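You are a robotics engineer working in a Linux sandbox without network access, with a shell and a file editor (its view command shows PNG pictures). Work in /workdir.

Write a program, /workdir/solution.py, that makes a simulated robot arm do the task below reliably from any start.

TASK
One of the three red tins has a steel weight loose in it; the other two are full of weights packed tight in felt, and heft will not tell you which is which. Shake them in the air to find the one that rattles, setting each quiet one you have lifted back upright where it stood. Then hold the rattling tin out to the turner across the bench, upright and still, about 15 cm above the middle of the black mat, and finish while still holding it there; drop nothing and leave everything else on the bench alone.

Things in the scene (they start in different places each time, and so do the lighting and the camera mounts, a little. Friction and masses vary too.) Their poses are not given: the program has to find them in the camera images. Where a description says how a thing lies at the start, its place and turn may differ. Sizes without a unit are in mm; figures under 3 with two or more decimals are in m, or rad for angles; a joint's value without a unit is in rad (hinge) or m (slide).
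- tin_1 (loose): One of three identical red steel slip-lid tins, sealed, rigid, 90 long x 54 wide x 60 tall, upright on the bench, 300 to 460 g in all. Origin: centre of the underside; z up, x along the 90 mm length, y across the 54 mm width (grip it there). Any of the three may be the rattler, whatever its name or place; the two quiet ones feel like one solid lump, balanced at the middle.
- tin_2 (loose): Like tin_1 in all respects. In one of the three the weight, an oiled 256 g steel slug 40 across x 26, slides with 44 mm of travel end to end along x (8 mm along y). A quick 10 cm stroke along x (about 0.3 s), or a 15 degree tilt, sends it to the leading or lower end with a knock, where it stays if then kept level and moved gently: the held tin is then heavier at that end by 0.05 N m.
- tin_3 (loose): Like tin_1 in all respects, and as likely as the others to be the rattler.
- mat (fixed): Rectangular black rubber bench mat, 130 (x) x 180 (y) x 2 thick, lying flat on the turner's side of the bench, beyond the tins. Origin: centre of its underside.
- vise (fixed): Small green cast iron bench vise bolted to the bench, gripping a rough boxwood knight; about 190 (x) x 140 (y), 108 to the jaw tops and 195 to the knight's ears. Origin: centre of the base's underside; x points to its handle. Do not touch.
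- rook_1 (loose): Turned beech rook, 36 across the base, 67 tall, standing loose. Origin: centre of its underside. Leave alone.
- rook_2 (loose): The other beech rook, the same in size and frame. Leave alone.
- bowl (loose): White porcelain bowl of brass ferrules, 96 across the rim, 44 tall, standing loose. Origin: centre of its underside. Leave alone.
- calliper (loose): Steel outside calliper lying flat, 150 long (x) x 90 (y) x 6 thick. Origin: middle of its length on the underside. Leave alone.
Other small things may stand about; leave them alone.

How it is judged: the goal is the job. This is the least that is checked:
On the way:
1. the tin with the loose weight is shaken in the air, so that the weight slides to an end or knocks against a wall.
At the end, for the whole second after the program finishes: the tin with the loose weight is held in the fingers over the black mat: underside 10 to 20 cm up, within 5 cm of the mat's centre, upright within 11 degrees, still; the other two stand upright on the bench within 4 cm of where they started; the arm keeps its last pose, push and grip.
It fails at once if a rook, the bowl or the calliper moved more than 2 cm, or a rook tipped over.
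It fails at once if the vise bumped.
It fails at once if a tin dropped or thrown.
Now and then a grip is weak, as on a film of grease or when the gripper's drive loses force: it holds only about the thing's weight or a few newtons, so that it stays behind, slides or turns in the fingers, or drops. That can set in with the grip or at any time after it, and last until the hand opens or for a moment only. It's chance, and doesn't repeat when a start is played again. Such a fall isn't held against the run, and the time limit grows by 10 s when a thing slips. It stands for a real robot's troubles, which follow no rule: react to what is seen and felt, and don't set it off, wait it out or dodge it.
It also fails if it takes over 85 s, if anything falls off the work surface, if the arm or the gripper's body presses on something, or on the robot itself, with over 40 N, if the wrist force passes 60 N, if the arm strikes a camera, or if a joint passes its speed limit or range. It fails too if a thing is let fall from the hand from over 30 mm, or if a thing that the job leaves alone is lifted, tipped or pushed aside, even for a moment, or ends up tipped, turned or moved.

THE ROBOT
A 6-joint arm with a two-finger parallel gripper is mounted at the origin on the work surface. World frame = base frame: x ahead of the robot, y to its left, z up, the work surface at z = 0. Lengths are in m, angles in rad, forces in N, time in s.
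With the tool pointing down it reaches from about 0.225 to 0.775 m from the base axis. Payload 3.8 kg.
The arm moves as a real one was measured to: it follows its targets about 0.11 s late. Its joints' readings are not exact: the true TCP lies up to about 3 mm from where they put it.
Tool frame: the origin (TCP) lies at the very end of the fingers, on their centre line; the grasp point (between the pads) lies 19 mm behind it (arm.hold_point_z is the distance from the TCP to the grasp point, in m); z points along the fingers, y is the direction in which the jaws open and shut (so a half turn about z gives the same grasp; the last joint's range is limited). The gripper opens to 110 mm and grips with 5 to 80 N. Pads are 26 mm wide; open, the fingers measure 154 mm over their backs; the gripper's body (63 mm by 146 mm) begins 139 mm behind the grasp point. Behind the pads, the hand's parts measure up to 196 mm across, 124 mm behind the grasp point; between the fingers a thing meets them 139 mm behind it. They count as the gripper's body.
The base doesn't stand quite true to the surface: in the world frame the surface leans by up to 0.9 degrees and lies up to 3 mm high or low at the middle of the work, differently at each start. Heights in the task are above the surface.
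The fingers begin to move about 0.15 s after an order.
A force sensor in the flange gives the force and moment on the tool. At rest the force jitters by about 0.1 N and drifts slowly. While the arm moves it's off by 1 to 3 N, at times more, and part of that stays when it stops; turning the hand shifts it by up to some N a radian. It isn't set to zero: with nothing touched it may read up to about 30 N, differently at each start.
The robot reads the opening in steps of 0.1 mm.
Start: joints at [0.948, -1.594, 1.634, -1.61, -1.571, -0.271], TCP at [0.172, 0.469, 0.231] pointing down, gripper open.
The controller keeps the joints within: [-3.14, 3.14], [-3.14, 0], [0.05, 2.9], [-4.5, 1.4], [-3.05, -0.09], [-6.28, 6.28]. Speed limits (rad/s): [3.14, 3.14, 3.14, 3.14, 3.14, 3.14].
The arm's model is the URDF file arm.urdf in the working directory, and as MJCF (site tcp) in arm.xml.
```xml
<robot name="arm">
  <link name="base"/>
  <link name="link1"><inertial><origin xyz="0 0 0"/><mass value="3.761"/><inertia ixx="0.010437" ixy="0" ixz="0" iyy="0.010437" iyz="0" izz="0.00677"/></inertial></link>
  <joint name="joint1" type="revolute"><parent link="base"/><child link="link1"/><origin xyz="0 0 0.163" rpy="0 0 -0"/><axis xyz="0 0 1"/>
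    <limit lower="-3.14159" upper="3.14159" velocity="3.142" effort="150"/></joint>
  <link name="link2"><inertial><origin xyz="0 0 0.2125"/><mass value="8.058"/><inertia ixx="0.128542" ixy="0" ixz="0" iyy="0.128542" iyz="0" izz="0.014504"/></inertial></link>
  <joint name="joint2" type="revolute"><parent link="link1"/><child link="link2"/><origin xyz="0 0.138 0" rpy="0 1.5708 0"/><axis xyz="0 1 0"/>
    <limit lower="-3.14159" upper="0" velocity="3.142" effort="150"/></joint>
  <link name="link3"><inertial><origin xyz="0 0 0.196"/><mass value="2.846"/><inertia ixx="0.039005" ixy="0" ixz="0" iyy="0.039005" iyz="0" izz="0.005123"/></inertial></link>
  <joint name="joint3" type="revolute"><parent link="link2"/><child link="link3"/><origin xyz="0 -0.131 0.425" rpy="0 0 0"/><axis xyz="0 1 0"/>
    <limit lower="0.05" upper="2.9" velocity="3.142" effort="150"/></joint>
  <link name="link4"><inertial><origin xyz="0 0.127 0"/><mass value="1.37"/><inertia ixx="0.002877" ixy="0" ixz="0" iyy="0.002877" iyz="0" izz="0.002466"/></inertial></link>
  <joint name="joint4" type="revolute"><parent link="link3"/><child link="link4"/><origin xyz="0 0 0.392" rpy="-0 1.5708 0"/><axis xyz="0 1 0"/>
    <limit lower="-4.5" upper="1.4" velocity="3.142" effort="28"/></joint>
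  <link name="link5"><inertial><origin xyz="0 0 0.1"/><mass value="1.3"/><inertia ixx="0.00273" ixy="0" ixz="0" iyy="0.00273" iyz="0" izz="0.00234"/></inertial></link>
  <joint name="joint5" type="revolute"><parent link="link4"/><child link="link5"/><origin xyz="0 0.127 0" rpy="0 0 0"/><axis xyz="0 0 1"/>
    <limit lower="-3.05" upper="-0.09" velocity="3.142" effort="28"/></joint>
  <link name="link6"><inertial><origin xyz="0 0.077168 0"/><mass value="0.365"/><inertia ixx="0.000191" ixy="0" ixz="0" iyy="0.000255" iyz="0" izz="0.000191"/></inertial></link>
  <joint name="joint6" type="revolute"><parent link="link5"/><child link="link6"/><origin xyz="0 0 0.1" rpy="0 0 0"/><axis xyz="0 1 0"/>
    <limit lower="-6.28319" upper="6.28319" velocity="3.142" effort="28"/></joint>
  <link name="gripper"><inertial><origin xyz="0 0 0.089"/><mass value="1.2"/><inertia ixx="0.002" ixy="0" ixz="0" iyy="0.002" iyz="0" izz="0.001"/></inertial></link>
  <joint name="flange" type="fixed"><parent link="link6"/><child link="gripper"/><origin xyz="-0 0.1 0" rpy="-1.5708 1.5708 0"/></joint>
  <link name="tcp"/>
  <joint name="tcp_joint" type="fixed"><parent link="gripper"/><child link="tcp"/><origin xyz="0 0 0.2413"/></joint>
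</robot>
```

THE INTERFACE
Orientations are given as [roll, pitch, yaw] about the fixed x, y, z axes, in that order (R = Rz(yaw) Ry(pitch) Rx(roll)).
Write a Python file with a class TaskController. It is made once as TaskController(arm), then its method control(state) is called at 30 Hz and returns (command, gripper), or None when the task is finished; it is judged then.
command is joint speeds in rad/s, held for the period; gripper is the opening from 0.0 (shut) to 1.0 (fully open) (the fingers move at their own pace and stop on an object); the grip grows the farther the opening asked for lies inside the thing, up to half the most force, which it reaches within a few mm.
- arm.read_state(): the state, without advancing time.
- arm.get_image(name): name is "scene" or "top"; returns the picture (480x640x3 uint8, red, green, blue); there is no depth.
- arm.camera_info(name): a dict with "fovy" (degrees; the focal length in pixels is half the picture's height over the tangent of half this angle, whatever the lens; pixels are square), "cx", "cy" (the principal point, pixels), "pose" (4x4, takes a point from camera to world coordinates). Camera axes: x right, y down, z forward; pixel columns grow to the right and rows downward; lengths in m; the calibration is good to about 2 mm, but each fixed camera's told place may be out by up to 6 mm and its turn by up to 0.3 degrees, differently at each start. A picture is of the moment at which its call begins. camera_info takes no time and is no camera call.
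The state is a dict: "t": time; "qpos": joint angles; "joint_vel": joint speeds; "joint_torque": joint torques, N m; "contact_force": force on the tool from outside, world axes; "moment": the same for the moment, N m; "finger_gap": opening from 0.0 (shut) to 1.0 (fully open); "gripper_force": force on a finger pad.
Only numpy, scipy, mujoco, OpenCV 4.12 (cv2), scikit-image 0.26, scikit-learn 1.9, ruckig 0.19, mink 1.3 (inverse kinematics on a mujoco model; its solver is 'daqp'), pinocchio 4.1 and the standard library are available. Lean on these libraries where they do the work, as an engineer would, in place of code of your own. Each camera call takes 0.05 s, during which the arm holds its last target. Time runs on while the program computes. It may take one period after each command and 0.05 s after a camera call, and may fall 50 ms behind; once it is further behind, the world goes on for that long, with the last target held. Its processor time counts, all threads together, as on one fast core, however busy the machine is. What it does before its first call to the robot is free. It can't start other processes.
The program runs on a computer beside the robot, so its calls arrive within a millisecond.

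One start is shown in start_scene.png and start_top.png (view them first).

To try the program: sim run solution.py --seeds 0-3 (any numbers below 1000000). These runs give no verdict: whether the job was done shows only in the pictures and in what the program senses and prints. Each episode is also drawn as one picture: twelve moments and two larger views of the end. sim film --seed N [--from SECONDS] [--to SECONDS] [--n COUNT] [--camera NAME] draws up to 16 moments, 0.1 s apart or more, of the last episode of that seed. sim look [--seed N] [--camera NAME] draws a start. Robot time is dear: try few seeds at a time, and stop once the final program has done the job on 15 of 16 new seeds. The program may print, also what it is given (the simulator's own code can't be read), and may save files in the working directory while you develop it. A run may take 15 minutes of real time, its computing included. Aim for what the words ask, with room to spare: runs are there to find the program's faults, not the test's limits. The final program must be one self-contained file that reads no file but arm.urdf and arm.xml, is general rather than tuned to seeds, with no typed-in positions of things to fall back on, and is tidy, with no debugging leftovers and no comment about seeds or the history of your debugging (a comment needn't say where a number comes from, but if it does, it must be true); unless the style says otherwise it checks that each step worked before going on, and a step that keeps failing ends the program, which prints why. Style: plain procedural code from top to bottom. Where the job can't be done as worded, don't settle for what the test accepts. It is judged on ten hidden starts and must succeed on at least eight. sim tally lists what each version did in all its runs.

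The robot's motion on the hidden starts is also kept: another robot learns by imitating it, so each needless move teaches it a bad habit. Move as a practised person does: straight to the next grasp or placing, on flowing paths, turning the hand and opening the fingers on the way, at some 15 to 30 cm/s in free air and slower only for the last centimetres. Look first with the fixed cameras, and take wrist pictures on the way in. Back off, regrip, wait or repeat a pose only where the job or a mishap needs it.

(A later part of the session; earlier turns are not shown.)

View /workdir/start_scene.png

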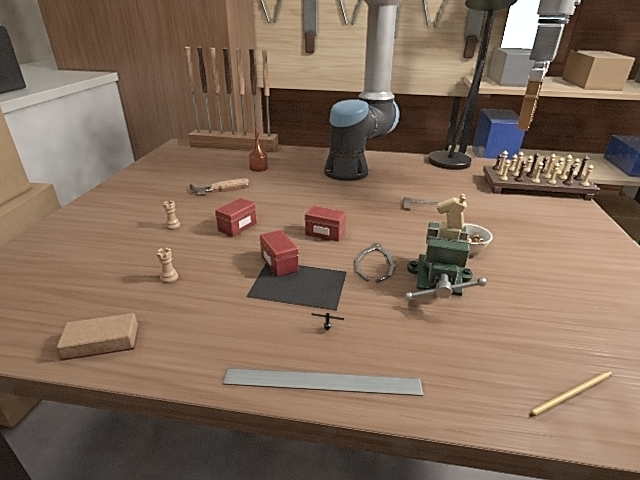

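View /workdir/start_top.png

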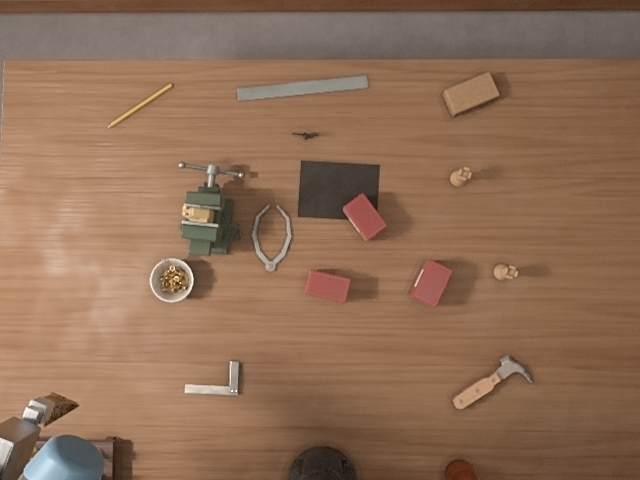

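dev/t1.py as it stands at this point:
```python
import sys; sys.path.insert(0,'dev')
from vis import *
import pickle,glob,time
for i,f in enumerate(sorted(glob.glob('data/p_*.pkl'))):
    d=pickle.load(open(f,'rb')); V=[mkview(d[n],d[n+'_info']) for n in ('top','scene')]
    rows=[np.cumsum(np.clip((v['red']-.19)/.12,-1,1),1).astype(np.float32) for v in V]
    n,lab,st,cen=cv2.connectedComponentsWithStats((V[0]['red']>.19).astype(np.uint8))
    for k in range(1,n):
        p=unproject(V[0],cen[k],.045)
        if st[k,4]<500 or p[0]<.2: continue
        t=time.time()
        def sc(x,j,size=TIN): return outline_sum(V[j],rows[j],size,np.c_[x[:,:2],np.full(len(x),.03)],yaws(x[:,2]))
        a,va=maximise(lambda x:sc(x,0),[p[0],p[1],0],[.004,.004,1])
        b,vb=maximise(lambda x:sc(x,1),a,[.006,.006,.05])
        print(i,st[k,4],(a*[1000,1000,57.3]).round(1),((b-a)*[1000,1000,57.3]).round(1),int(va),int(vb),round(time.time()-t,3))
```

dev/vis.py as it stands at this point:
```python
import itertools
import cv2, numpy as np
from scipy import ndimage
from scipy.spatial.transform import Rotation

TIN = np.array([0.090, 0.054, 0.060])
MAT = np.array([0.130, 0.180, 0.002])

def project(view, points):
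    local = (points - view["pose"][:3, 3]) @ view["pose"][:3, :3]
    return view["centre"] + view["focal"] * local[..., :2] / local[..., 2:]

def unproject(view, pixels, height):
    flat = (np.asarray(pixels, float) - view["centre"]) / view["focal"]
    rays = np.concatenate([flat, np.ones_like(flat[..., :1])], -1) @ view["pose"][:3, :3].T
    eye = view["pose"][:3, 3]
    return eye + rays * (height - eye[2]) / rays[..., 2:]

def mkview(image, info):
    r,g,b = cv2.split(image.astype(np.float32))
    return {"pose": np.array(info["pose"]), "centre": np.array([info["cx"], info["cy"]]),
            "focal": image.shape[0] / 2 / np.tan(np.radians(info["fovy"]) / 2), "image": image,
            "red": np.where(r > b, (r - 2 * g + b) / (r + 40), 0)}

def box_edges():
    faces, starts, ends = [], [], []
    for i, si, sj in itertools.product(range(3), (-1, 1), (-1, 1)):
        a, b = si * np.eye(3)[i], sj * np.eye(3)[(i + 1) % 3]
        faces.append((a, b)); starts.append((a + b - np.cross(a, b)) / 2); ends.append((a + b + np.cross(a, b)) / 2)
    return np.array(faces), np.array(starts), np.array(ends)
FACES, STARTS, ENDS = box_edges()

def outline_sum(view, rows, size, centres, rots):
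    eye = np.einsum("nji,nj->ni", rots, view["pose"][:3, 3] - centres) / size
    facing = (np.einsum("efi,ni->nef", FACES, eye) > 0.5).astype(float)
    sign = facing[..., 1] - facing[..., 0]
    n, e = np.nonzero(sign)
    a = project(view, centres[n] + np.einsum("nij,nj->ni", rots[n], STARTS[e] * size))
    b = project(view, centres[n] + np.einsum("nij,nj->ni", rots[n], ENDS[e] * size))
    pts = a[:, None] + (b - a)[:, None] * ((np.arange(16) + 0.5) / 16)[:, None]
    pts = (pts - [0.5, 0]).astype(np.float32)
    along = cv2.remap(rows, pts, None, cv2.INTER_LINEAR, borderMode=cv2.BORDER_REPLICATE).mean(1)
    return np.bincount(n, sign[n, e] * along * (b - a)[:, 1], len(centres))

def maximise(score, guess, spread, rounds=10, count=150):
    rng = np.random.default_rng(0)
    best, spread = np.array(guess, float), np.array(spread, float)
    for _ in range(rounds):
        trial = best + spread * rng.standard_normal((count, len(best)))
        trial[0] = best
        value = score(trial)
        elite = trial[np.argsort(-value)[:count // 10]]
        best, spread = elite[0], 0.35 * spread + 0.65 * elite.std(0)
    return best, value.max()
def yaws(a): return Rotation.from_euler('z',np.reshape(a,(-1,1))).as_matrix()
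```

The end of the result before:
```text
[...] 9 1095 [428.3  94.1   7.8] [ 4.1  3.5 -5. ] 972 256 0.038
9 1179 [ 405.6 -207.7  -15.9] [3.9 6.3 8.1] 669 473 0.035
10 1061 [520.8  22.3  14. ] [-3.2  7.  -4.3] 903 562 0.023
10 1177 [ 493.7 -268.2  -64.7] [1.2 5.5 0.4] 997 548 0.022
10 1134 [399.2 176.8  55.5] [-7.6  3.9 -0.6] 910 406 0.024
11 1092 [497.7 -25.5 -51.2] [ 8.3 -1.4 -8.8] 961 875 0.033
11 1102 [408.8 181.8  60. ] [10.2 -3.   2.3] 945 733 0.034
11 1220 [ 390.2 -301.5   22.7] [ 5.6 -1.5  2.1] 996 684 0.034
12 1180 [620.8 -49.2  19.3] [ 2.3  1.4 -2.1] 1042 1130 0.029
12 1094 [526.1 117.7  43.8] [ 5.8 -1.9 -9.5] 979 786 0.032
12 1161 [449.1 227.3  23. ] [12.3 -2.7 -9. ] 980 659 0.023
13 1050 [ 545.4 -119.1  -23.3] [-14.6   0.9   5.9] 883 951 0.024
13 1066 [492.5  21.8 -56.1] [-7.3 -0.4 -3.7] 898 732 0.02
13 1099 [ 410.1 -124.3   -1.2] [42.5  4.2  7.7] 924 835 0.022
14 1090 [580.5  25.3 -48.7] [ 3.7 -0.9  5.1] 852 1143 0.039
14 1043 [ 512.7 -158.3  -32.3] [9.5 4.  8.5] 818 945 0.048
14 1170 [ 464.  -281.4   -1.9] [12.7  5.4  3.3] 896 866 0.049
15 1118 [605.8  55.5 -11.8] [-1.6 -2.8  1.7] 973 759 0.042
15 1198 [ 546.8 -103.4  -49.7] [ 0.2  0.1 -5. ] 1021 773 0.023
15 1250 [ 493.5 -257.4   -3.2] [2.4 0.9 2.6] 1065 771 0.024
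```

```bash
cd /workdir; cat > dev/t1.py <<'E'
import sys; sys.path.insert(0,'dev')
from vis import *
import pickle,glob,time
def wmap(v):
    w=np.clip((v['red']-.165)/.08,-1,1)
    m=cv2.morphologyEx((w>0).astype(np.uint8),cv2.MORPH_CLOSE,np.ones((3,3),np.uint8))
    cs,_=cv2.findContours(m,cv2.RETR_EXTERNAL,cv2.CHAIN_APPROX_SIMPLE)
    cv2.drawContours(m,cs,-1,1,-1)
    w[cv2.erode(m,np.ones((3,3),np.uint8))>0]=1
    im=v['image']; pale=(im[...,2]>0.8*im[...,0])&(im[...,1]>130)
    w[pale]=np.maximum(w[pale],0)
    return w
out=[];D=[]
for i,f in enumerate(sorted(glob.glob('data/p_*.pkl'))):
    d=pickle.load(open(f,'rb')); V=[mkview(d[n],d[n+'_info']) for n in ('top','scene')]
    W=[wmap(v) for v in V]
    rows=[np.cumsum(w,1).astype(np.float32) for w in W]
    n,lab,st,cen=cv2.connectedComponentsWithStats((V[0]['red']>.19).astype(np.uint8))
    for k in range(1,n):
        p=unproject(V[0],cen[k],.045)
        if st[k,4]<500 or p[0]<.2: continue
        t=time.time()
        def sc(x,j,size=TIN): return outline_sum(V[j],rows[j],size,np.c_[x[:,:2],np.full(len(x),.03)],yaws(x[:,2]))
        a,va=maximise(lambda x:sc(x,0),[p[0],p[1],0],[.004,.004,1],14)
        b,vb=maximise(lambda x:sc(x,1),a,[.006,.006,.05],14)
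        print(i,st[k,4],(a*[1000,1000,57.3]).round(1),((b-a)*[1000,1000,57.3]).round(1),int(va),int(vb),round(time.time()-t,3))
        if i in (1,4,9,13):
          col=[]
          for j,x in enumerate((a,b)):
            c=np.r_[x[:2],.03]; R=yaws(x[2])[0]; u=project(V[j],c).astype(int)-35
            for src in (V[j]['image'][...,::-1], cv2.cvtColor((W[j]*127+128).astype(np.uint8),8)):
              im=cv2.resize(src[u[1]:u[1]+70,u[0]:u[0]+70],None,fx=3,fy=3,interpolation=0)
              for s,e in zip(STARTS,ENDS):
                q=[tuple(((project(V[j],c+R@(z*TIN))-u+.5)*3).astype(int)) for z in (s,e)]
                cv2.line(im,*q,(0,255,0))
              col.append(im)
          out.append(np.vstack(col))
cv2.imwrite('pics/z.png',np.hstack(out[:9]))
E
python dev/t1.py
```

View /workdir/pics/z.png

```text
0 1160 [ 580.8 -258.    -6.6] [10.5 -4.1  3.2] 1072 1511 0.043
0 1108 [545.8  56.6  24.1] [10.7 -8.  -2.2] 1064 1144 0.046
0 1107 [408.4 174.9  81.1] [ 10.2 -10.6   1. ] 1063 1199 0.052
1 1218 [605.2  47.8 -55.8] [-24.1  -2.8   1.4] 1144 1518 0.072
1 1184 [ 469.6 -118.7   46.9] [-22.3  -3.3  -2.5] 1140 858 0.072
1 1274 [ 442.6 -262.3  -58. ] [-18.5  -4.6  -1.9] 1219 1030 0.067
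2 1139 [519.9 131.7 -43.5] [-7.2  1.9  4.9] 1080 1342 0.048
2 1174 [ 522.9 -232.    48. ] [ 0.6 10.4 -4.4] 1106 920 0.041
2 1139 [485.1 -26.2 -48.8] [-0.9  4.5  4.4] 1067 1212 0.038
3 1159 [ 684.1 -104.6  -56.6] [-0.1  6.2 -2.2] 1121 1765 0.045
3 1120 [ 474.4 -120.1   60.7] [ 7.1  5.9 -2.2] 1082 1183 0.033
3 1195 [ 388.6 -233.1  -77. ] [12.3  9.6  4.5] 1150 969 0.045
4 1131 [598.5  56.5  19.1] [-17.2   2.7  -6.2] 1060 1229 0.059
4 1094 [460.4  69.1 -37.1] [-8.3 -1.4  5.7] 1049 1220 0.059
4 1109 [447.4 -86.9 -31. ] [-13.7  -3.2   3. ] 1064 1105 0.046
5 1168 [566.3 -97.9 -90.8] [-0.5 -4.2 -0.9] 1123 1550 0.043
5 1199 [ 439.2 -183.4 -102.4] [ 8.6 -1.4 -3.6] 1136 1250 0.057
5 1203 [370.2 200.3  60. ] [-5.2 -4.3  2.9] 1145 1161 0.059
6 1113 [ 559.9 -166.    57. ] [-2.2  1.4 -4.4] 1047 1315 0.071
6 1067 [481.9  -7.2  27.1] [-4.2  3.1 -6.2] 1022 814 0.064
6 1064 [463.3 113.5 -50.9] [-4.5  1.4  5. ] 1012 1099 0.072
7 1173 [569.5  88.7 -25.7] [-9.7  3.7 -0. ] 1121 1488 0.047
7 1289 [ 561.8 -124.1 -107.8] [-8.6  5.9  0.5] 1196 1503 0.033
7 1221 [420.8 -43.3  40.7] [-5.5  5.2 -4.5] 1124 1051 0.041
8 1240 [ 526.  -296.9    5.7] [-8.8  2.   4.7] 1143 1126 0.052
8 1088 [ 468.3  143.2 -113.9] [-10.9  -0.4   6.1] 1050 1249 0.06
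8 1116 [ 417.8 -145.3   56.8] [-10.6   0.8  -3.2] 1076 1021 0.067
9 1151 [541.8 -40.3  65.5] [ 3.2  5.  -9.9] 1091 915 0.075
9 1095 [428.5  94.    7.3] [ 5.1  3.5 -4.3] 1060 645 0.072
9 1179 [ 404.7 -207.7  -14.1] [5.4 6.2 5.2] 1097 886 0.048
10 1061 [520.3  22.1  15.2] [-5.7  6.  -3. ] 1027 897 0.032
10 1177 [ 493.4 -268.1  -64. ] [1.5 5.  0.8] 1132 1153 0.034
10 1134 [399.4 177.   55.4] [-7.6  3.7 -0.1] 1075 809 0.035
11 1092 [498.  -25.4 -52.1] [ 7.4 -1.2 -2.6] 1042 1302 0.039
11 1102 [408.6 181.7  60. ] [10.1 -3.   3.1] 1049 1204 0.035
11 1220 [ 389.5 -301.    21.8] [ 6.3 -1.6  1.7] 1135 756 0.039
12 1180 [620.1 -49.2  19.7] [ 5.2  2.1 -1.9] 1139 1224 0.035
12 1094 [524.7 116.9  42. ] [ 6.  -1.  -4.9] 1064 1264 0.033
12 1161 [449.7 227.2  23. ] [10.6 -3.1 -6.6] 1087 857 0.033
13 1050 [ 544.8 -119.2  -22.8] [-12.    1.1   3.9] 1020 1326 0.041
13 1066 [492.2  21.8 -54.8] [-7.3 -0.3 -3.4] 1015 1169 0.034
13 1099 [ 410.6 -124.3   -2.2] [48.1  4.3  5.4] 1079 931 0.038
14 1090 [581.   25.3 -48.7] [ 3.2 -1.2  5.1] 1035 1526 0.035
14 1043 [ 512.7 -158.6  -32.3] [9.1 4.4 7.5] 965 1287 0.041
14 1170 [ 465.4 -281.2   -1.8] [10.7  5.   2.5] 1059 1087 0.034
15 1118 [606.   55.6 -13.3] [-1.8 -3.2  2.4] 1095 1177 0.068
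15 1198 [ 547.1 -103.1  -50.2] [ 0.  -0.2 -4.5] 1096 1316 0.04
15 1250 [ 492.5 -257.3   -4. ] [2.9 0.7 2.5] 1178 1108 0.033
```

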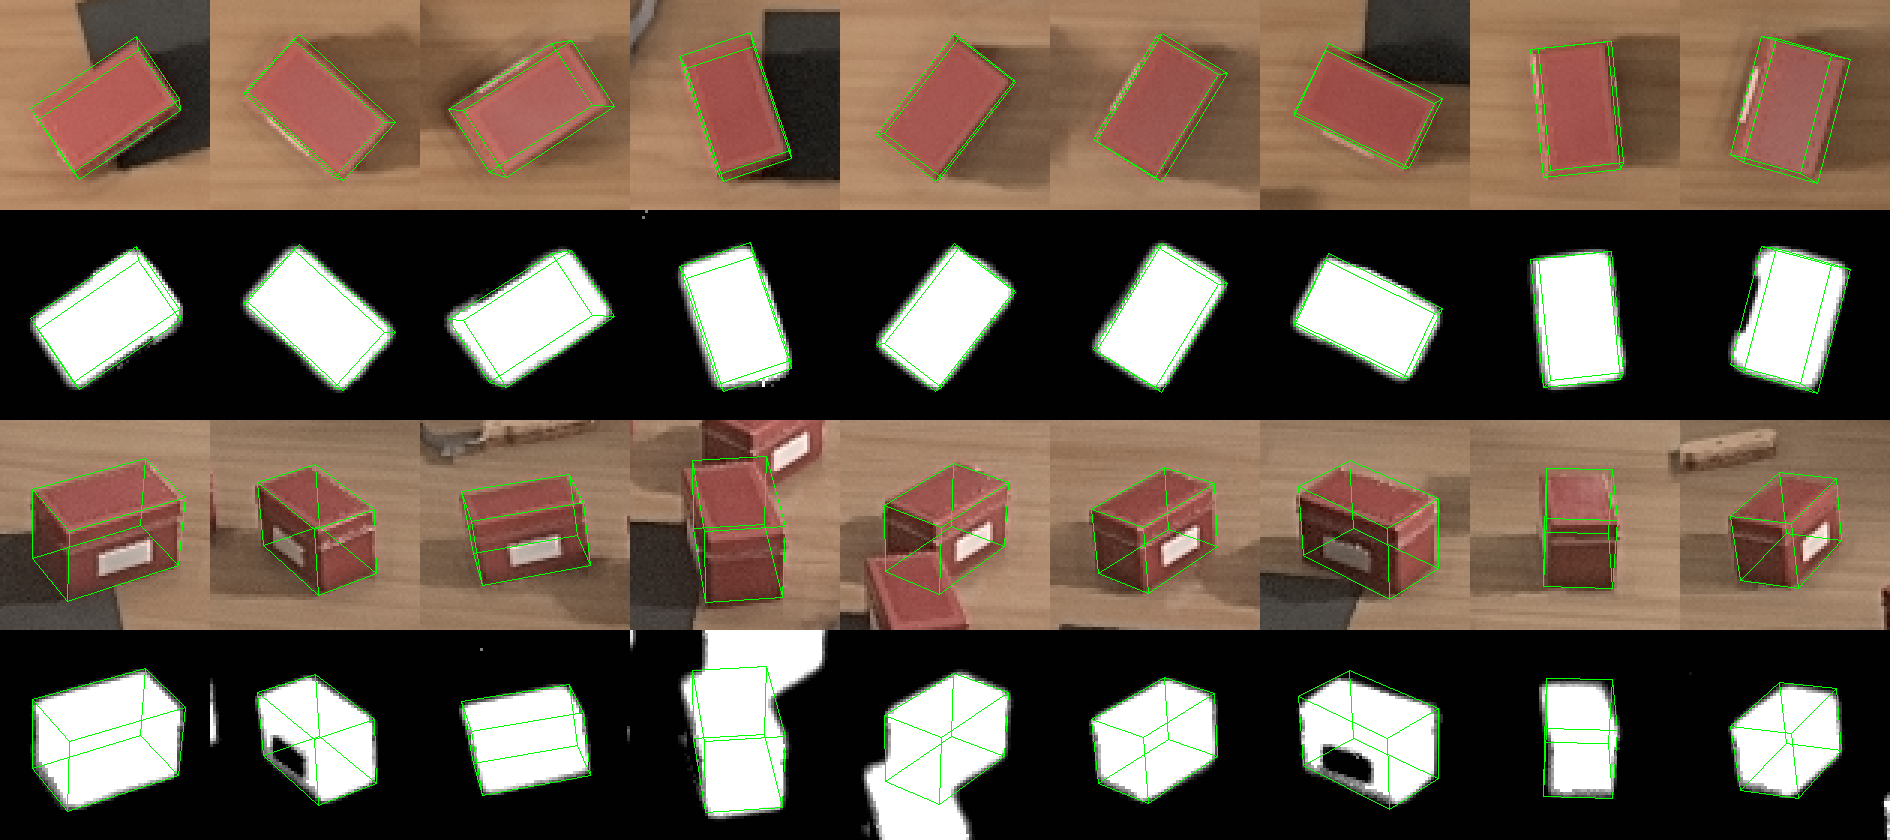

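```bash
cd /workdir; cat > dev/exp1.py <<'E'
import itertools, pickle, time
import cv2, mujoco, numpy as np
from scipy import ndimage
from scipy.spatial.transform import Rotation
from types import SimpleNamespace
E
sed -n '5,$p' dev/vis.py >> dev/exp1.py
cat >> dev/exp1.py <<'E'
DT=1/30
UP=np.array([0,0,1.])
def down(yaw): return Rotation.from_euler('xyz',[np.pi,0,yaw]).as_matrix()
def fk(bot,q):
    bot.data.qpos[:]=q; mujoco.mj_kinematics(bot.model,bot.data); mujoco.mj_comPos(bot.model,bot.data)
    return bot.data.site_xpos[0].copy(), bot.data.site_xmat[0].reshape(3,3).copy()
def step(bot,pos,rot):
    q=bot.q.copy(); J=np.zeros((6,6))
    for _ in range(3):
        p,r=fk(bot,q); mujoco.mj_jacSite(bot.model,bot.data,J[:3],J[3:],0)
        q+=np.linalg.solve(J,np.r_[pos-p,Rotation.from_matrix(rot@r.T).as_rotvec()])
    v=(q-bot.q)/DT; bot.q=q; bot.pos=pos; bot.rot=rot
    yield v,bot.grip
def wait(bot,t):
    for _ in range(round(t/DT)): yield np.zeros(6),bot.grip
def plan(points,rot0,rot1,speed=.28,end=.04):
    points=np.array(points); line=[points[0]]
    for a,b,c in zip(points,points[1:],points[2:]):
        la,lc=np.linalg.norm(a-b),np.linalg.norm(c-b)
        u=np.linspace(0,1,30)[:,None]
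        line+=list(b+(a-b)*min(.055/la,.5)*(1-u)**2+(c-b)*min(.055/lc,.5)*u**2)
    line=np.array(line+[points[-1]])
    arc=np.r_[0,np.cumsum(np.linalg.norm(np.diff(line,axis=0),axis=1))]
    s=np.linspace(0,arc[-1],200); ds=s[1]
    v=np.minimum(speed,np.sqrt(2*.9*s)); v=np.minimum(v,np.sqrt(2*.6*(s[-1]-s))); v=np.minimum(v,end+4*(s[-1]-s))
    t=np.r_[0,np.cumsum(2*ds/(v[1:]+v[:-1]))]
    ss=np.interp(np.arange(-2*DT,t[-1]+3*DT,DT),t,s); ss=ndimage.uniform_filter1d(ss,3,mode='nearest')[1:]
    P=np.c_[[np.interp(ss,arc,line[:,k]) for k in range(3)]].T
    w=Rotation.from_matrix(rot1@rot0.T).as_rotvec()
    u=np.clip((ss-min(.05,s[-1]/4))/(s[-1]-2*min(.05,s[-1]/4)),0,1); u=u*u*(3-2*u)
    return P,Rotation.from_rotvec(u[:,None]*w).as_matrix()@rot0
def move(bot,pts,rot=None,**k):
    for p,r in zip(*plan([bot.pos]+pts,bot.rot,bot.rot if rot is None else rot,**k)): yield from step(bot,p,r)
def stroke(bot,d,T):
    p0=bot.pos; n=round(T/DT)
    for i in range(1,n+1):
        u=i/n; yield from step(bot,p0+d*(u-np.sin(2*np.pi*u)/(2*np.pi)),bot.rot)
def snap(bot,tag):
    bot.pics.append((tag,bot.arm.read_state(),{n:bot.arm.get_image(n) for n in ('top','scene')}))
def job(bot):
    arm=bot.arm; snap(bot,'start')
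    v=mkview(bot.pics[0][2]['top'],arm.camera_info('top'))
    rows=np.cumsum(np.clip((v['red']-.18)/.1,-1,1),1).astype(np.float32)
    n,lab,st,cen=cv2.connectedComponentsWithStats((v['red']>.19).astype(np.uint8)); tins=[]
    for k in range(1,n):
        p=unproject(v,cen[k],.045)
        if st[k,4]<500 or p[0]<.2: continue
        tins.append(maximise(lambda x:outline_sum(v,rows,TIN,np.c_[x[:,:2],np.full(len(x),.03)],yaws(x[:,2])),[p[0],p[1],0],[.004,.004,1],14)[0])
    tins.sort(key=lambda t:-t[1]); print(tins)
    bot.q=bot.state['qpos'].copy(); bot.pos,bot.rot=fk(bot,bot.q)
    for i,(x,y,yaw) in enumerate(tins):
        cur=np.arctan2(bot.rot[1,0],bot.rot[0,0]); yaw=cur+(yaw-cur+np.pi/2)%np.pi-np.pi/2
        g=np.array([x,y,.018]); bot.grip=.082/.11; bot.tag='go'
        yield from move(bot,([bot.pos+.11*UP] if i else [])+[g+.11*UP,g],down(yaw))
        bot.tag='close'; bot.grip=.4; yield from wait(bot,.8)
        bot.tag='lift'; yield from move(bot,[g+.1*UP],end=1); bot.tag='rest'; yield from wait(bot,.6); snap(bot,'up')
        d=bot.rot[:,0]*.1
        if d[1]*(y+.05)>0: d=-d
        for sgn in (1,-1):
            bot.tag='stroke'; yield from stroke(bot,d*sgn,.33); bot.tag='rest'; yield from wait(bot,.8)
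        snap(bot,'shaken')
        bot.tag='down'; yield from move(bot,[g],end=.015); yield from wait(bot,.3)
        bot.tag='open'; bot.grip=.078/.11; yield from wait(bot,.6)
    yield from move(bot,[bot.pos+.1*UP])
class TaskController:
    def __init__(self,arm):
        m=mujoco.MjModel.from_xml_path('arm.xml')
        self.bot=SimpleNamespace(arm=arm,model=m,data=mujoco.MjData(m),grip=1.,pics=[],tag='')
        self.steps=job(self.bot); self.log=[]
    def control(self,s):
        b=self.bot; b.state=s; c=next(self.steps,None)
        self.log.append(dict(s,tag=b.tag,q=b.q.copy(),pos=b.pos,rot=b.rot,tcp=fk(b,s['qpos'])[0],grip=b.grip))
        if c is None: pickle.dump((self.log,b.pics,{n:b.arm.camera_info(n) for n in ('top','scene')}),open('data/e_%d.pkl'%time.time(),'wb'))
        return c
E
sim run dev/exp1.py --seeds 2-2; ls pics
```

```text
seed 2: ran (29.62 s, 0.09 s of it while the program computed)
  peaks (forces smoothed over 0.04 s; joint_speed as a share of its limit): {'wrist_N': 7.58, 'joint_speed': 0.53}
  printed:
    [array([ 0.52058168,  0.13148849, -0.75001626]), array([ 0.48507737, -0.02608576, -0.84564082]), array([ 0.52197136, -0.23175598,  0.83799801])]
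seed 2 drawn, picture: /workdir/pics/film_19_2.png
1 run
film_19_2.png
look_1.png
look_2.png
m_scene0.png
m_scene8.png
m_top0.png
m_top8.png
z.png
```

View /workdir/pics/film_19_2.png

```bash
cd /workdir; cat > dev/plot.py <<'E'
import pickle,glob,sys,cv2,numpy as np
def plot(log,out,t0=0,t1=1e9):
    log=[l for l in log if t0<=l['t']<=t1]
    t=np.array([l['t'] for l in log]); A=lambda k:np.array([l[k] for l in log])
    R=A('rot'); F=A('contact_force'); M=A('moment')
    P=[('F world',F-F[0]),('M tool',np.einsum('nji,nj->ni',R,M-M[0])),('pos',A('tcp')),('err mm',(A('tcp')-A('pos'))*1e3),('gap, gripF',np.c_[A('finger_gap')*110,A('gripper_force'),A('grip')*110]),('speed',np.linalg.norm(np.gradient(A('tcp'),t,axis=0),axis=1)[:,None])]
    W=1900;ims=[]
    for name,Y in P:
        H=260 if name[0] in 'FM' else 130
        im=np.full((H,W,3),255,np.uint8); lo,hi=Y.min(),Y.max()+1e-9
        X=60+(t-t[0])/(t[-1]-t[0])*(W-70)
        for s in range(int(t[0])+1,int(t[-1])+1):
            x=int(np.interp(s,t,X)); cv2.line(im,(x,0),(x,H),(225,)*3); cv2.putText(im,str(s),(x,H-3),0,.35,(0,0,0))
        for y in np.linspace(lo,hi,5):
            yy=int(H-10-(y-lo)/(hi-lo)*(H-20)); cv2.line(im,(50,yy),(W,yy),(225,)*3); cv2.putText(im,'%.3g'%y,(0,yy),0,.4,(0,0,0))
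        for k,c in zip(range(Y.shape[1]),[(0,0,255),(0,160,0),(255,0,0)]):
            cv2.polylines(im,[np.c_[X,H-10-(Y[:,k]-lo)/(hi-lo)*(H-20)].astype(np.int32)],False,c,1,cv2.LINE_AA)
        cv2.putText(im,name,(70,15),0,.5,(0,0,0)); ims.append(im)
    cv2.imwrite(out,np.vstack(ims))
if __name__=='__main__':
    plot(pickle.load(open(sys.argv[1],'rb'))[0],'pics/plot.png',*map(float,sys.argv[2:]))
E
python dev/plot.py data/e_*.pkl
```

View /workdir/pics/plot.png

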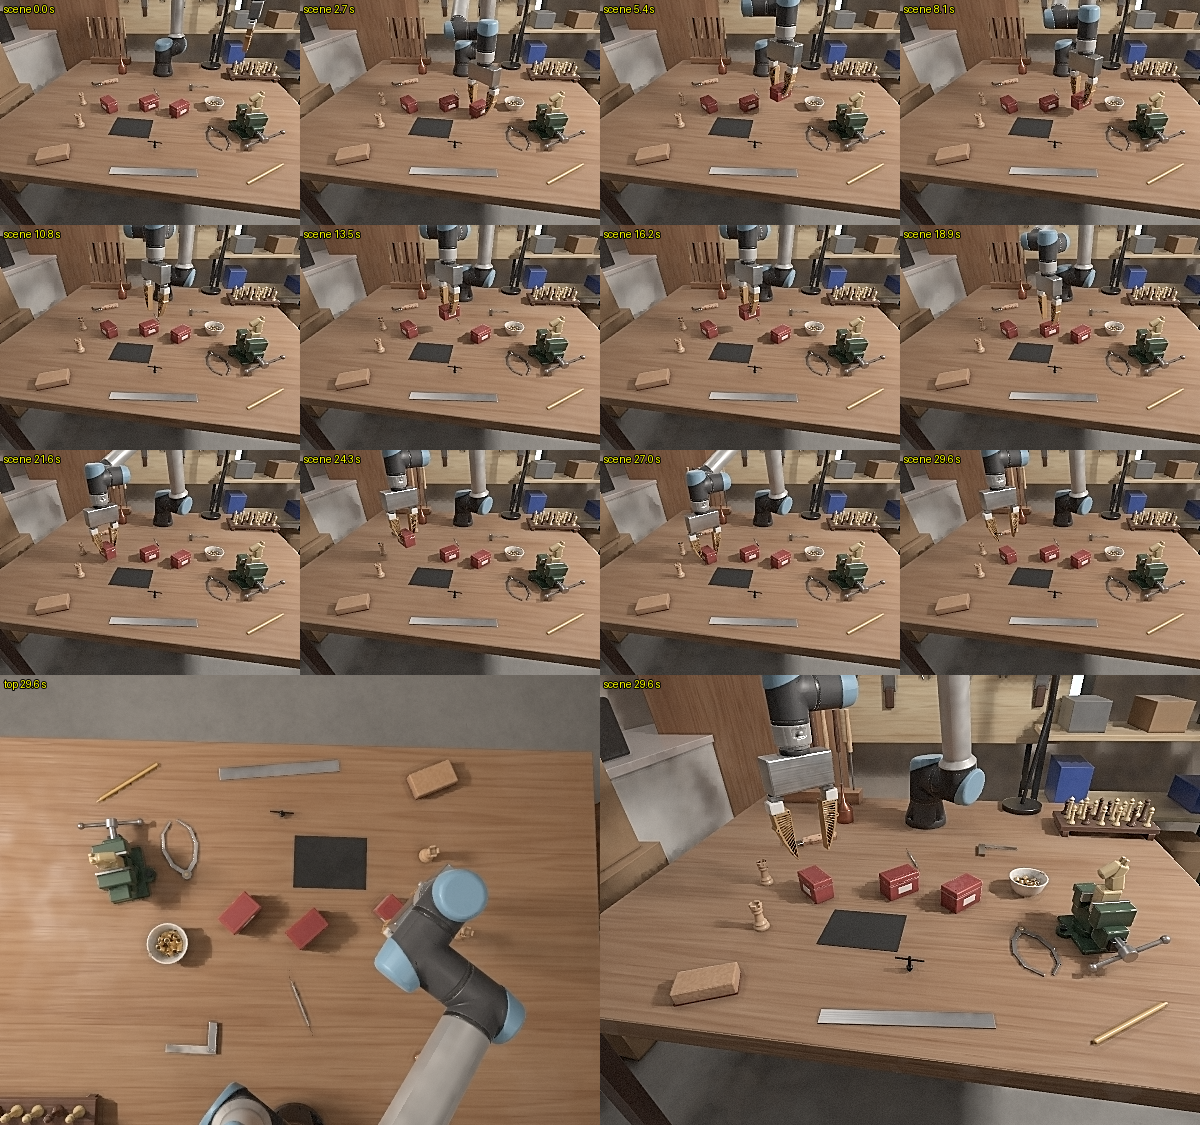

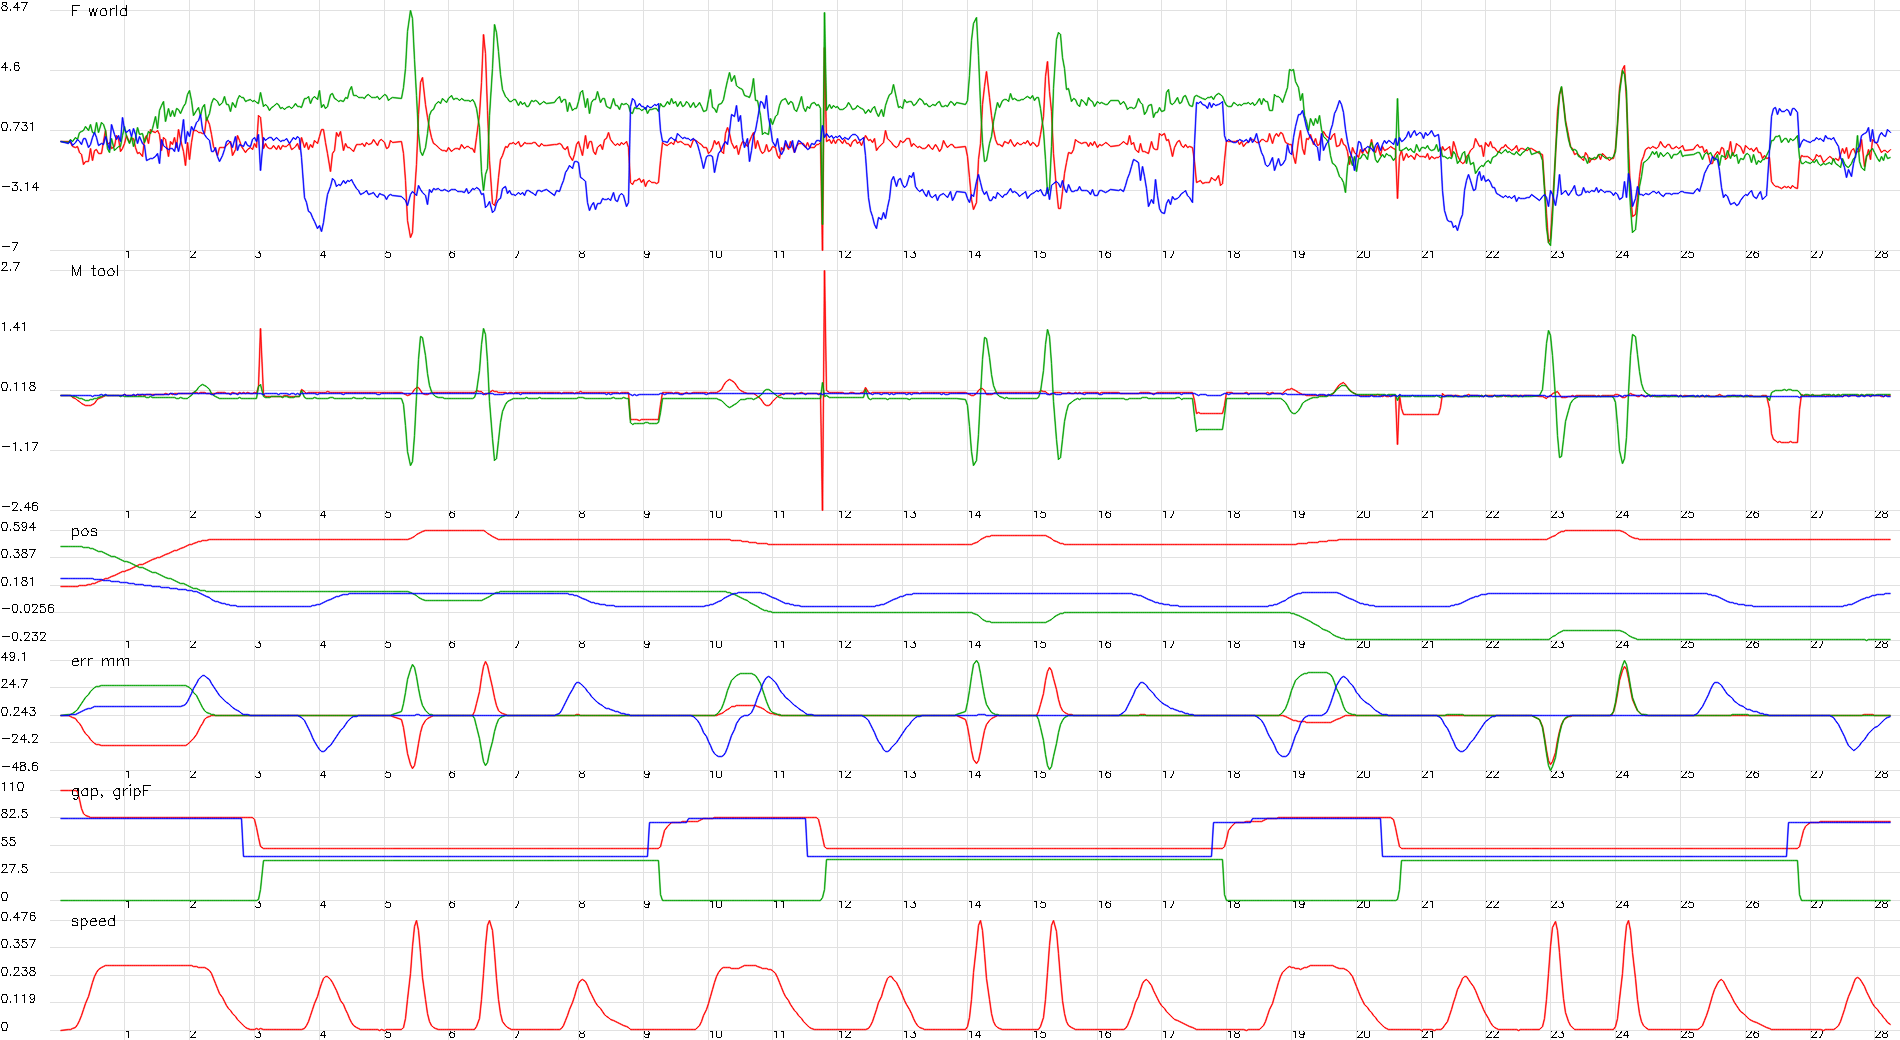

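```bash
cd /workdir; cat > dev/an.py <<'E'
import pickle,glob,sys,cv2,numpy as np,itertools
np.set_printoptions(precision=3,suppress=True,linewidth=200)
log,pics,info=pickle.load(open(sys.argv[1],'rb'))
for tag,g in itertools.groupby(log,lambda l:l['tag']):
    g=list(g); R=g[-1]['rot']; M=np.array([l['moment'] for l in g])@R; F=np.array([l['contact_force'] for l in g])@R
    if tag in('rest','open','close'): print(tag,round(g[0]['t'],2),'M',M[-9:].mean(0),M[-9:].std(0),'F',F[-9:].mean(0),F[-9:].std(0),'gap',round(g[-1]['finger_gap']*110,1),round(g[-1]['gripper_force'],1),(g[-1]['tcp']-g[-1]['pos'])*1e3)
    if tag in ('stroke','rest'): print('     My',M[:,1])
o=[]
for tag,s,im in pics[1:]:
    o.append(np.vstack([im['top'],im['scene']])[...,::-1])
cv2.imwrite('pics/z.png',np.hstack(o[::2]))
E
python dev/an.py data/e_*.pkl
```

View /workdir/pics/z.png

```text
close 2.83 M [0.018 0.048 0.015] [0.005 0.004 0.005] F [-0.964 -0.249  5.805] [0.122 0.126 0.115] gap 51.9 40.0 [ 0.003 -0.039  0.009]
rest 4.53 M [0.099 0.018 0.017] [0.003 0.003 0.004] F [-1.199 -0.876  9.371] [0.182 0.167 0.122] gap 51.9 40.0 [-0.237  0.005 -0.308]
     My [0.026 0.014 0.02  0.016 0.011 0.031 0.017 0.014 0.013 0.016 0.022 0.017 0.013 0.02  0.018 0.017 0.025 0.017]
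     My [ 0.015  0.007 -0.125 -0.569 -1.116 -1.436 -1.342 -0.786  0.053  0.856]
rest 5.57 M [0.1   0.021 0.022] [0.004 0.002 0.004] F [-1.323 -0.558  9.098] [0.073 0.091 0.098] gap 51.9 40.0 [-0.233  0.034 -0.349]
     My [1.351 1.331 0.933 0.544 0.303 0.165 0.097 0.059 0.034 0.034 0.03  0.024 0.022 0.024 0.019 0.021 0.023 0.021 0.018 0.021 0.025 0.019 0.021 0.019]
     My [ 0.024  0.031  0.165  0.623  1.17   1.518  1.391  0.819 -0.04  -0.849]
rest 6.7 M [0.096 0.019 0.015] [0.003 0.005 0.003] F [-1.019 -0.576  9.129] [0.114 0.114 0.096] gap 51.9 40.0 [-0.237  0.005 -0.308]
     My [-1.32  -1.286 -0.885 -0.51  -0.266 -0.107 -0.058 -0.022 -0.004  0.012  0.013  0.016  0.009  0.018  0.014  0.028  0.015  0.015  0.015  0.015  0.021  0.026  0.017  0.02 ]
open 9.1 M [0.089 0.012 0.015] [0.004 0.003 0.003] F [-0.946 -0.613  5.66 ] [0.12  0.149 0.119] gap 78.0 0.0 [0.001 0.004 0.004]
close 11.53 M [0.094 0.031 0.016] [0.005 0.004 0.002] F [-0.768 -0.372  5.597] [0.179 0.094 0.119] gap 51.9 40.2 [ 0.006 -0.015  0.009]
rest 13.23 M [0.109 0.01  0.015] [0.004 0.002 0.005] F [-1.092 -0.298  9.421] [0.182 0.148 0.18 ] gap 51.9 40.2 [-0.219  0.079 -0.273]
     My [0.02  0.012 0.01  0.005 0.007 0.021 0.015 0.011 0.014 0.009 0.012 0.011 0.009 0.012 0.007 0.007 0.013 0.012]
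     My [ 0.013 -0.001 -0.141 -0.586 -1.122 -1.435 -1.319 -0.756  0.068  0.859]
rest 14.27 M [0.102 0.016 0.02 ] [0.004 0.003 0.003] F [-1.22  -0.693  9.306] [0.085 0.119 0.118] gap 51.9 40.2 [-0.21   0.097 -0.316]
     My [1.325 1.301 0.897 0.525 0.288 0.172 0.099 0.049 0.03  0.019 0.028 0.02  0.017 0.019 0.02  0.018 0.015 0.02  0.018 0.017 0.017 0.009 0.011 0.017]
     My [ 0.018  0.037  0.171  0.609  1.171  1.485  1.354  0.773 -0.061 -0.863]
rest 15.4 M [0.099 0.011 0.016] [0.004 0.002 0.005] F [-1.055 -0.455  9.182] [0.129 0.071 0.137] gap 51.9 40.2 [-0.219  0.079 -0.268]
     My [-1.311 -1.261 -0.873 -0.495 -0.259 -0.115 -0.065 -0.027 -0.008  0.001 -0.001  0.012  0.005  0.004  0.011  0.013  0.014  0.011  0.008  0.01   0.012  0.01   0.014  0.008]
open 17.8 M [0.091 0.009 0.017] [0.004 0.005 0.004] F [-0.936 -0.51   5.844] [0.116 0.091 0.103] gap 78.0 0.0 [-0.003  0.     0.001]
close 20.4 M [-0.333 -0.049 -0.021] [0.004 0.003 0.003] F [ 2.142 -0.359  5.388] [0.189 0.079 0.146] gap 51.9 40.0 [-0.105  0.128 -0.074]
rest 22.1 M [ 0.077 -0.05  -0.029] [0.003 0.002 0.004] F [ 1.984 -0.881  9.549] [0.143 0.121 0.099] gap 51.9 40.0 [-0.183  0.153 -0.334]
     My [-0.051 -0.045 -0.051 -0.047 -0.047 -0.041 -0.041 -0.052 -0.046 -0.049 -0.051 -0.047 -0.051 -0.052 -0.051 -0.047 -0.053 -0.049]
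     My [-0.051 -0.034  0.09   0.559  1.09   1.374  1.266  0.828 -0.085 -0.886]
rest 23.13 M [ 0.07  -0.056 -0.038] [0.004 0.002 0.004] F [ 2.574 -0.686  9.074] [0.155 0.105 0.081] gap 51.9 40.0 [-0.208  0.126 -0.368]
     My [-1.37  -1.356 -0.971 -0.588 -0.352 -0.212 -0.131 -0.091 -0.081 -0.063 -0.059 -0.056 -0.055 -0.056 -0.062 -0.057 -0.056 -0.058 -0.058 -0.059 -0.053 -0.053 -0.057 -0.057]
     My [-0.053 -0.071 -0.19  -0.661 -1.209 -1.503 -1.388 -0.929  0.012  0.825]
rest 24.27 M [ 0.069 -0.051 -0.029] [0.003 0.003 0.005] F [ 1.988 -1.073  9.23 ] [0.123 0.114 0.051] gap 51.9 40.0 [-0.181  0.159 -0.334]
     My [ 1.281  1.236  0.844  0.474  0.23   0.092  0.028 -0.008 -0.025 -0.04  -0.047 -0.05  -0.05  -0.053 -0.053 -0.054 -0.048 -0.056 -0.051 -0.05  -0.05  -0.052 -0.048 -0.048]
open 26.67 M [ 0.074 -0.019 -0.029] [0.006 0.004 0.005] F [ 2.139 -1.122  5.49 ] [0.355 0.163 0.292] gap 78.0 0.0 [ 0.131 -0.096 -1.005]
```

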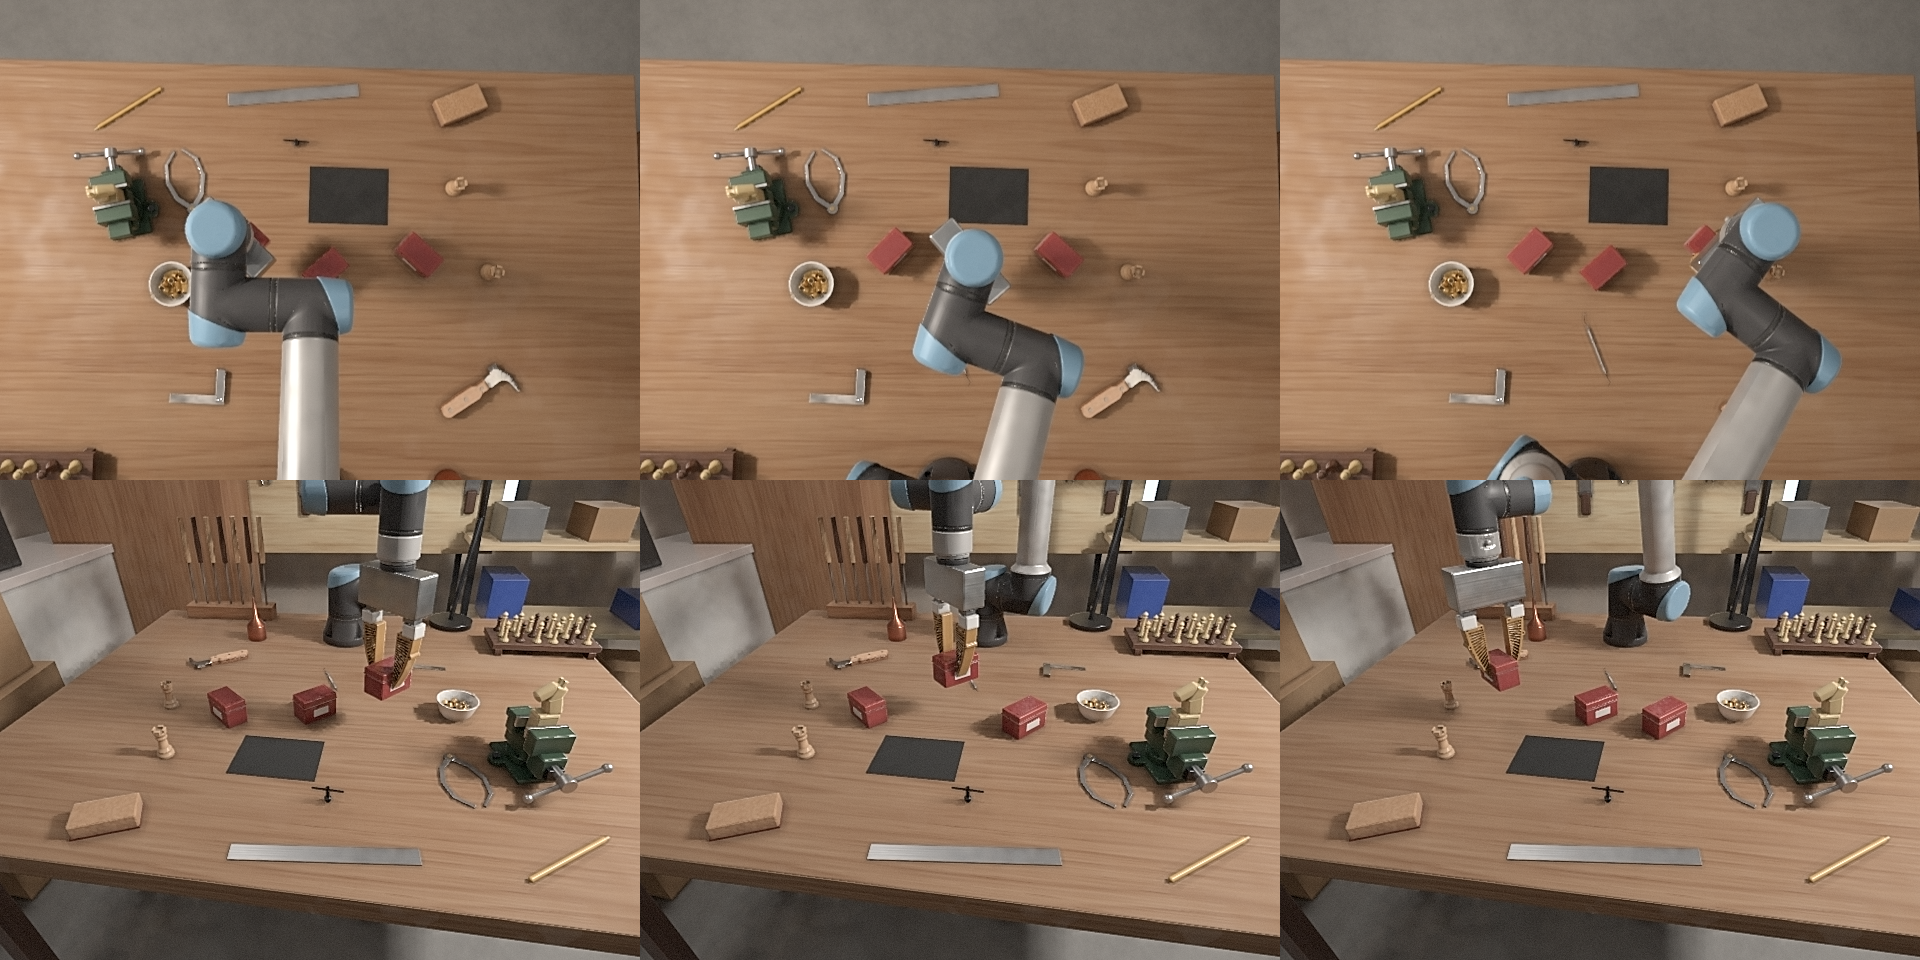

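```bash
cd /workdir; cat > dev/slug.py <<'E'
import pickle,glob,numpy as np
from scipy.optimize import least_squares
from scipy.signal import lfilter
np.set_printoptions(precision=3,suppress=True,linewidth=200)
log,_,_=pickle.load(open(sorted(glob.glob('data/e_*'))[0],'rb'))
h=.001
def arm(cmd,par):
    t=np.arange(len(cmd)+1)/30; tt=np.arange(0,t[-1],h)
    x=np.interp(tt-par[0],t,np.r_[cmd[0],cmd])-cmd[0]
    for tau in par[1:]: a=np.exp(-h/abs(tau)); x=lfilter([1-a],[1,-a],x)
    return tt,x+cmd[0]
seg=[l for l in log if 22.5<l['t']<25]; ax=seg[0]['rot'][:,0]
cmd=np.array([l['pos']@ax for l in seg]); act=np.array([l['tcp']@ax for l in seg]); ts=np.arange(len(seg))/30
r=least_squares(lambda p:np.interp(ts,*arm(cmd,p))-act,[.03,.05,.02],diff_step=1e-2); par=r.x; print(par,np.abs(r.fun).max())
def slug(x,mu,s0):
    v=np.gradient(x,h); s=s0; u=0; S=[];Fo=[]
    for vi in v:
        u0=u; u+=np.clip(vi-u,-mu*9.81*h,mu*9.81*h); s+=(u-vi)*h
        if abs(s)>.022: s=np.sign(s)*.022; u=vi
        S.append(s); Fo.append((u-u0)/h)
    return np.array(S),np.array(Fo)
if __name__=='__main__':
  tt,x=arm(cmd,par); print('amax',np.abs(np.diff(x,2)).max()/h/h)
  for mu in (.08,.12,.16,.2,.25,.3):
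    print(mu,[(slug(x,mu,s0)[0][[1200,-1]]*1e3).round(0) for s0 in (-.022,0,.022)])
  def prof(L,Ta,Td):
    t=np.arange(0,Ta+Td+1/30,1/30)[1:]; v=2*L/(Ta+Td); t=np.minimum(t,Ta+Td)
    return np.where(t<Ta,v*t*t/2/Ta,L-v*(Ta+Td-t)**2/2/Td)
  for L,Ta,Td in [(.1,.15,.15),(.1,.1,.1),(.1,.233,.067),(.12,.267,.067),(.12,.233,.067),(.12,.3,.067),(.12,.3,.033),(.14,.3,.067),(.14,.333,.067)]:
    p=prof(L,Ta,Td); c=np.r_[0,p,[L]*20,L-p,[0]*20]; tt,x=arm(c,par); k=int((len(p)+20)/30/h)
    print(L,Ta,Td,'v',np.abs(np.diff(x)).max().round(5)/h,'a',(np.abs(np.diff(x,2)).max()/h/h).round(1),[[int(np.diff(slug(x,mu,s0)[0][[-1,k]])[0]*1e3) for s0 in (-.022,0,.022)] for mu in (.08,.12,.16,.2,.25,.3)])
E
python dev/slug.py
```

```text
[0.028 0.039 0.039] 0.00035141699436153084
amax 3.9447284745919298
0.08 [array([-22.,  22.]), array([-22.,  22.]), array([-22.,  22.])]
0.12 [array([-9., 22.]), array([-22.,  22.]), array([-22.,  22.])]
0.16 [array([-17.,   6.]), array([-6.,  6.]), array([-6.,  6.])]
0.2 [array([-20.,  -7.]), array([ 2., -0.]), array([7., 4.])]
0.25 [array([-20., -16.]), array([ 2., -0.]), array([16., 13.])]
0.3 [array([-20., -20.]), array([ 2., -0.]), array([20., 18.])]
0.1 0.15 0.15 v 0.48 a 3.8 [[44, 44, 44], [44, 44, 31], [9, 9, 23], [-1, -1, 11], [-2, -2, 1], [-1, -1, 0]]
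0.1 0.1 0.1 v 0.61 a 6.7 [[44, 44, 44], [44, 44, 44], [44, 44, 21], [44, 44, 27], [9, 9, 16], [-7, -7, 8]]
0.1 0.233 0.067 v 0.5 a 4.4 [[44, 44, 44], [44, 44, 44], [30, 26, 37], [13, 13, 22], [9, 9, 11], [5, 5, 5]]
0.12 0.267 0.067 v 0.55 a 4.8 [[44, 44, 44], [44, 44, 44], [44, 40, 44], [22, 32, 32], [16, 16, 17], [9, 9, 9]]
0.12 0.233 0.067 v 0.6 a 5.2 [[44, 44, 44], [44, 44, 42], [44, 44, 44], [37, 34, 40], [16, 18, 23], [11, 11, 13]]
0.12 0.3 0.067 v 0.5199999999999999 a 4.5 [[44, 44, 44], [44, 44, 44], [38, 41, 41], [23, 25, 25], [13, 13, 13], [6, 6, 6]]
0.12 0.3 0.033 v 0.55 a 5.1 [[44, 44, 44], [44, 44, 44], [44, 44, 44], [27, 32, 32], [19, 19, 19], [10, 10, 10]]
0.14 0.3 0.067 v 0.6 a 5.2 [[44, 44, 44], [44, 44, 44], [44, 44, 44], [39, 41, 41], [24, 24, 24], [13, 13, 13]]
0.14 0.333 0.067 v 0.5599999999999999 a 4.9 [[44, 44, 44], [44, 44, 44], [44, 44, 44], [32, 33, 33], [18, 18, 18], [9, 9, 9]]
```

```bash
cd /workdir; cat > dev/slug2.py <<'E'
from slug import *
for v in ([.2,.4,.6,.7,.7,.7],[.35,.7,.7,.7,.7],[.15,.3,.45,.6,.75,.75,.75],[.25,.5,.75,.75,.75,.75],[.3,.6,.75,.75,.75,.3],[.2,.4,.6,.8,.8,.8],[.2,.4,.6,.6,.6,.6,.6],[.2,.4,.6,.7,.7,.7,.7,-.3,-.2],[.175,.35,.525,.7,.7,.7,.7]):
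    p=np.cumsum(v)/30; L=p[-1]; c=np.r_[0,p,[L]*20,L-p,[0]*20]; tt,x=arm(c,par); k=int((len(p)+20)/30/h)
    print(v,'L',L.round(3),'v',(np.abs(np.diff(x)).max()/h).round(2),'a',(np.abs(np.diff(x,2)).max()/h/h).round(1),[[int(np.diff(slug(x,mu,s0)[0][[-1,k]])[0]*1e3) for s0 in (-.022,0,.022)] for mu in (.12,.16,.2,.23,.27)])
E
cd dev; sed -i "s#glob.glob('data/#glob.glob('/workdir/data/#" slug.py; python slug2.py
```

```text
[0.028 0.039 0.039] 0.00035141699436153084
[0.2, 0.4, 0.6, 0.7, 0.7, 0.7] L 0.11 v 0.63 a 5.9 [[44, 44, 44], [44, 44, 29], [44, 44, 39], [36, 36, 40], [12, 11, 28]]
[0.35, 0.7, 0.7, 0.7, 0.7] L 0.105 v 0.63 a 6.1 [[44, 44, 44], [44, 44, 44], [44, 44, 27], [37, 37, 29], [12, 12, 22]]
[0.15, 0.3, 0.45, 0.6, 0.75, 0.75, 0.75] L 0.125 v 0.67 a 6.4 [[44, 44, 44], [44, 44, 35], [44, 44, 44], [44, 44, 44], [27, 29, 35]]
[0.25, 0.5, 0.75, 0.75, 0.75, 0.75] L 0.125 v 0.69 a 6.6 [[44, 44, 44], [44, 44, 44], [44, 44, 31], [44, 44, 38], [33, 33, 38]]
[0.3, 0.6, 0.75, 0.75, 0.75, 0.3] L 0.115 v 0.65 a 5.9 [[44, 44, 44], [44, 44, 44], [44, 44, 28], [36, 36, 30], [10, 10, 23]]
[0.2, 0.4, 0.6, 0.8, 0.8, 0.8] L 0.12 v 0.7 a 6.7 [[44, 44, 44], [44, 44, 44], [44, 44, 35], [44, 44, 41], [37, 36, 40]]
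[0.2, 0.4, 0.6, 0.6, 0.6, 0.6, 0.6] L 0.12 v 0.58 a 5.5 [[44, 44, 44], [44, 44, 35], [39, 39, 41], [18, 15, 31], [7, 7, 20]]
[0.2, 0.4, 0.6, 0.7, 0.7, 0.7, 0.7, -0.3, -0.2] L 0.117 v 0.66 a 9.0 [[44, 44, 44], [44, 44, 44], [44, 44, 44], [44, 44, 44], [44, 44, 44]]
[0.175, 0.35, 0.525, 0.7, 0.7, 0.7, 0.7] L 0.128 v 0.65 a 6.2 [[44, 44, 44], [44, 44, 44], [44, 44, 44], [44, 44, 44], [21, 23, 32]]
```

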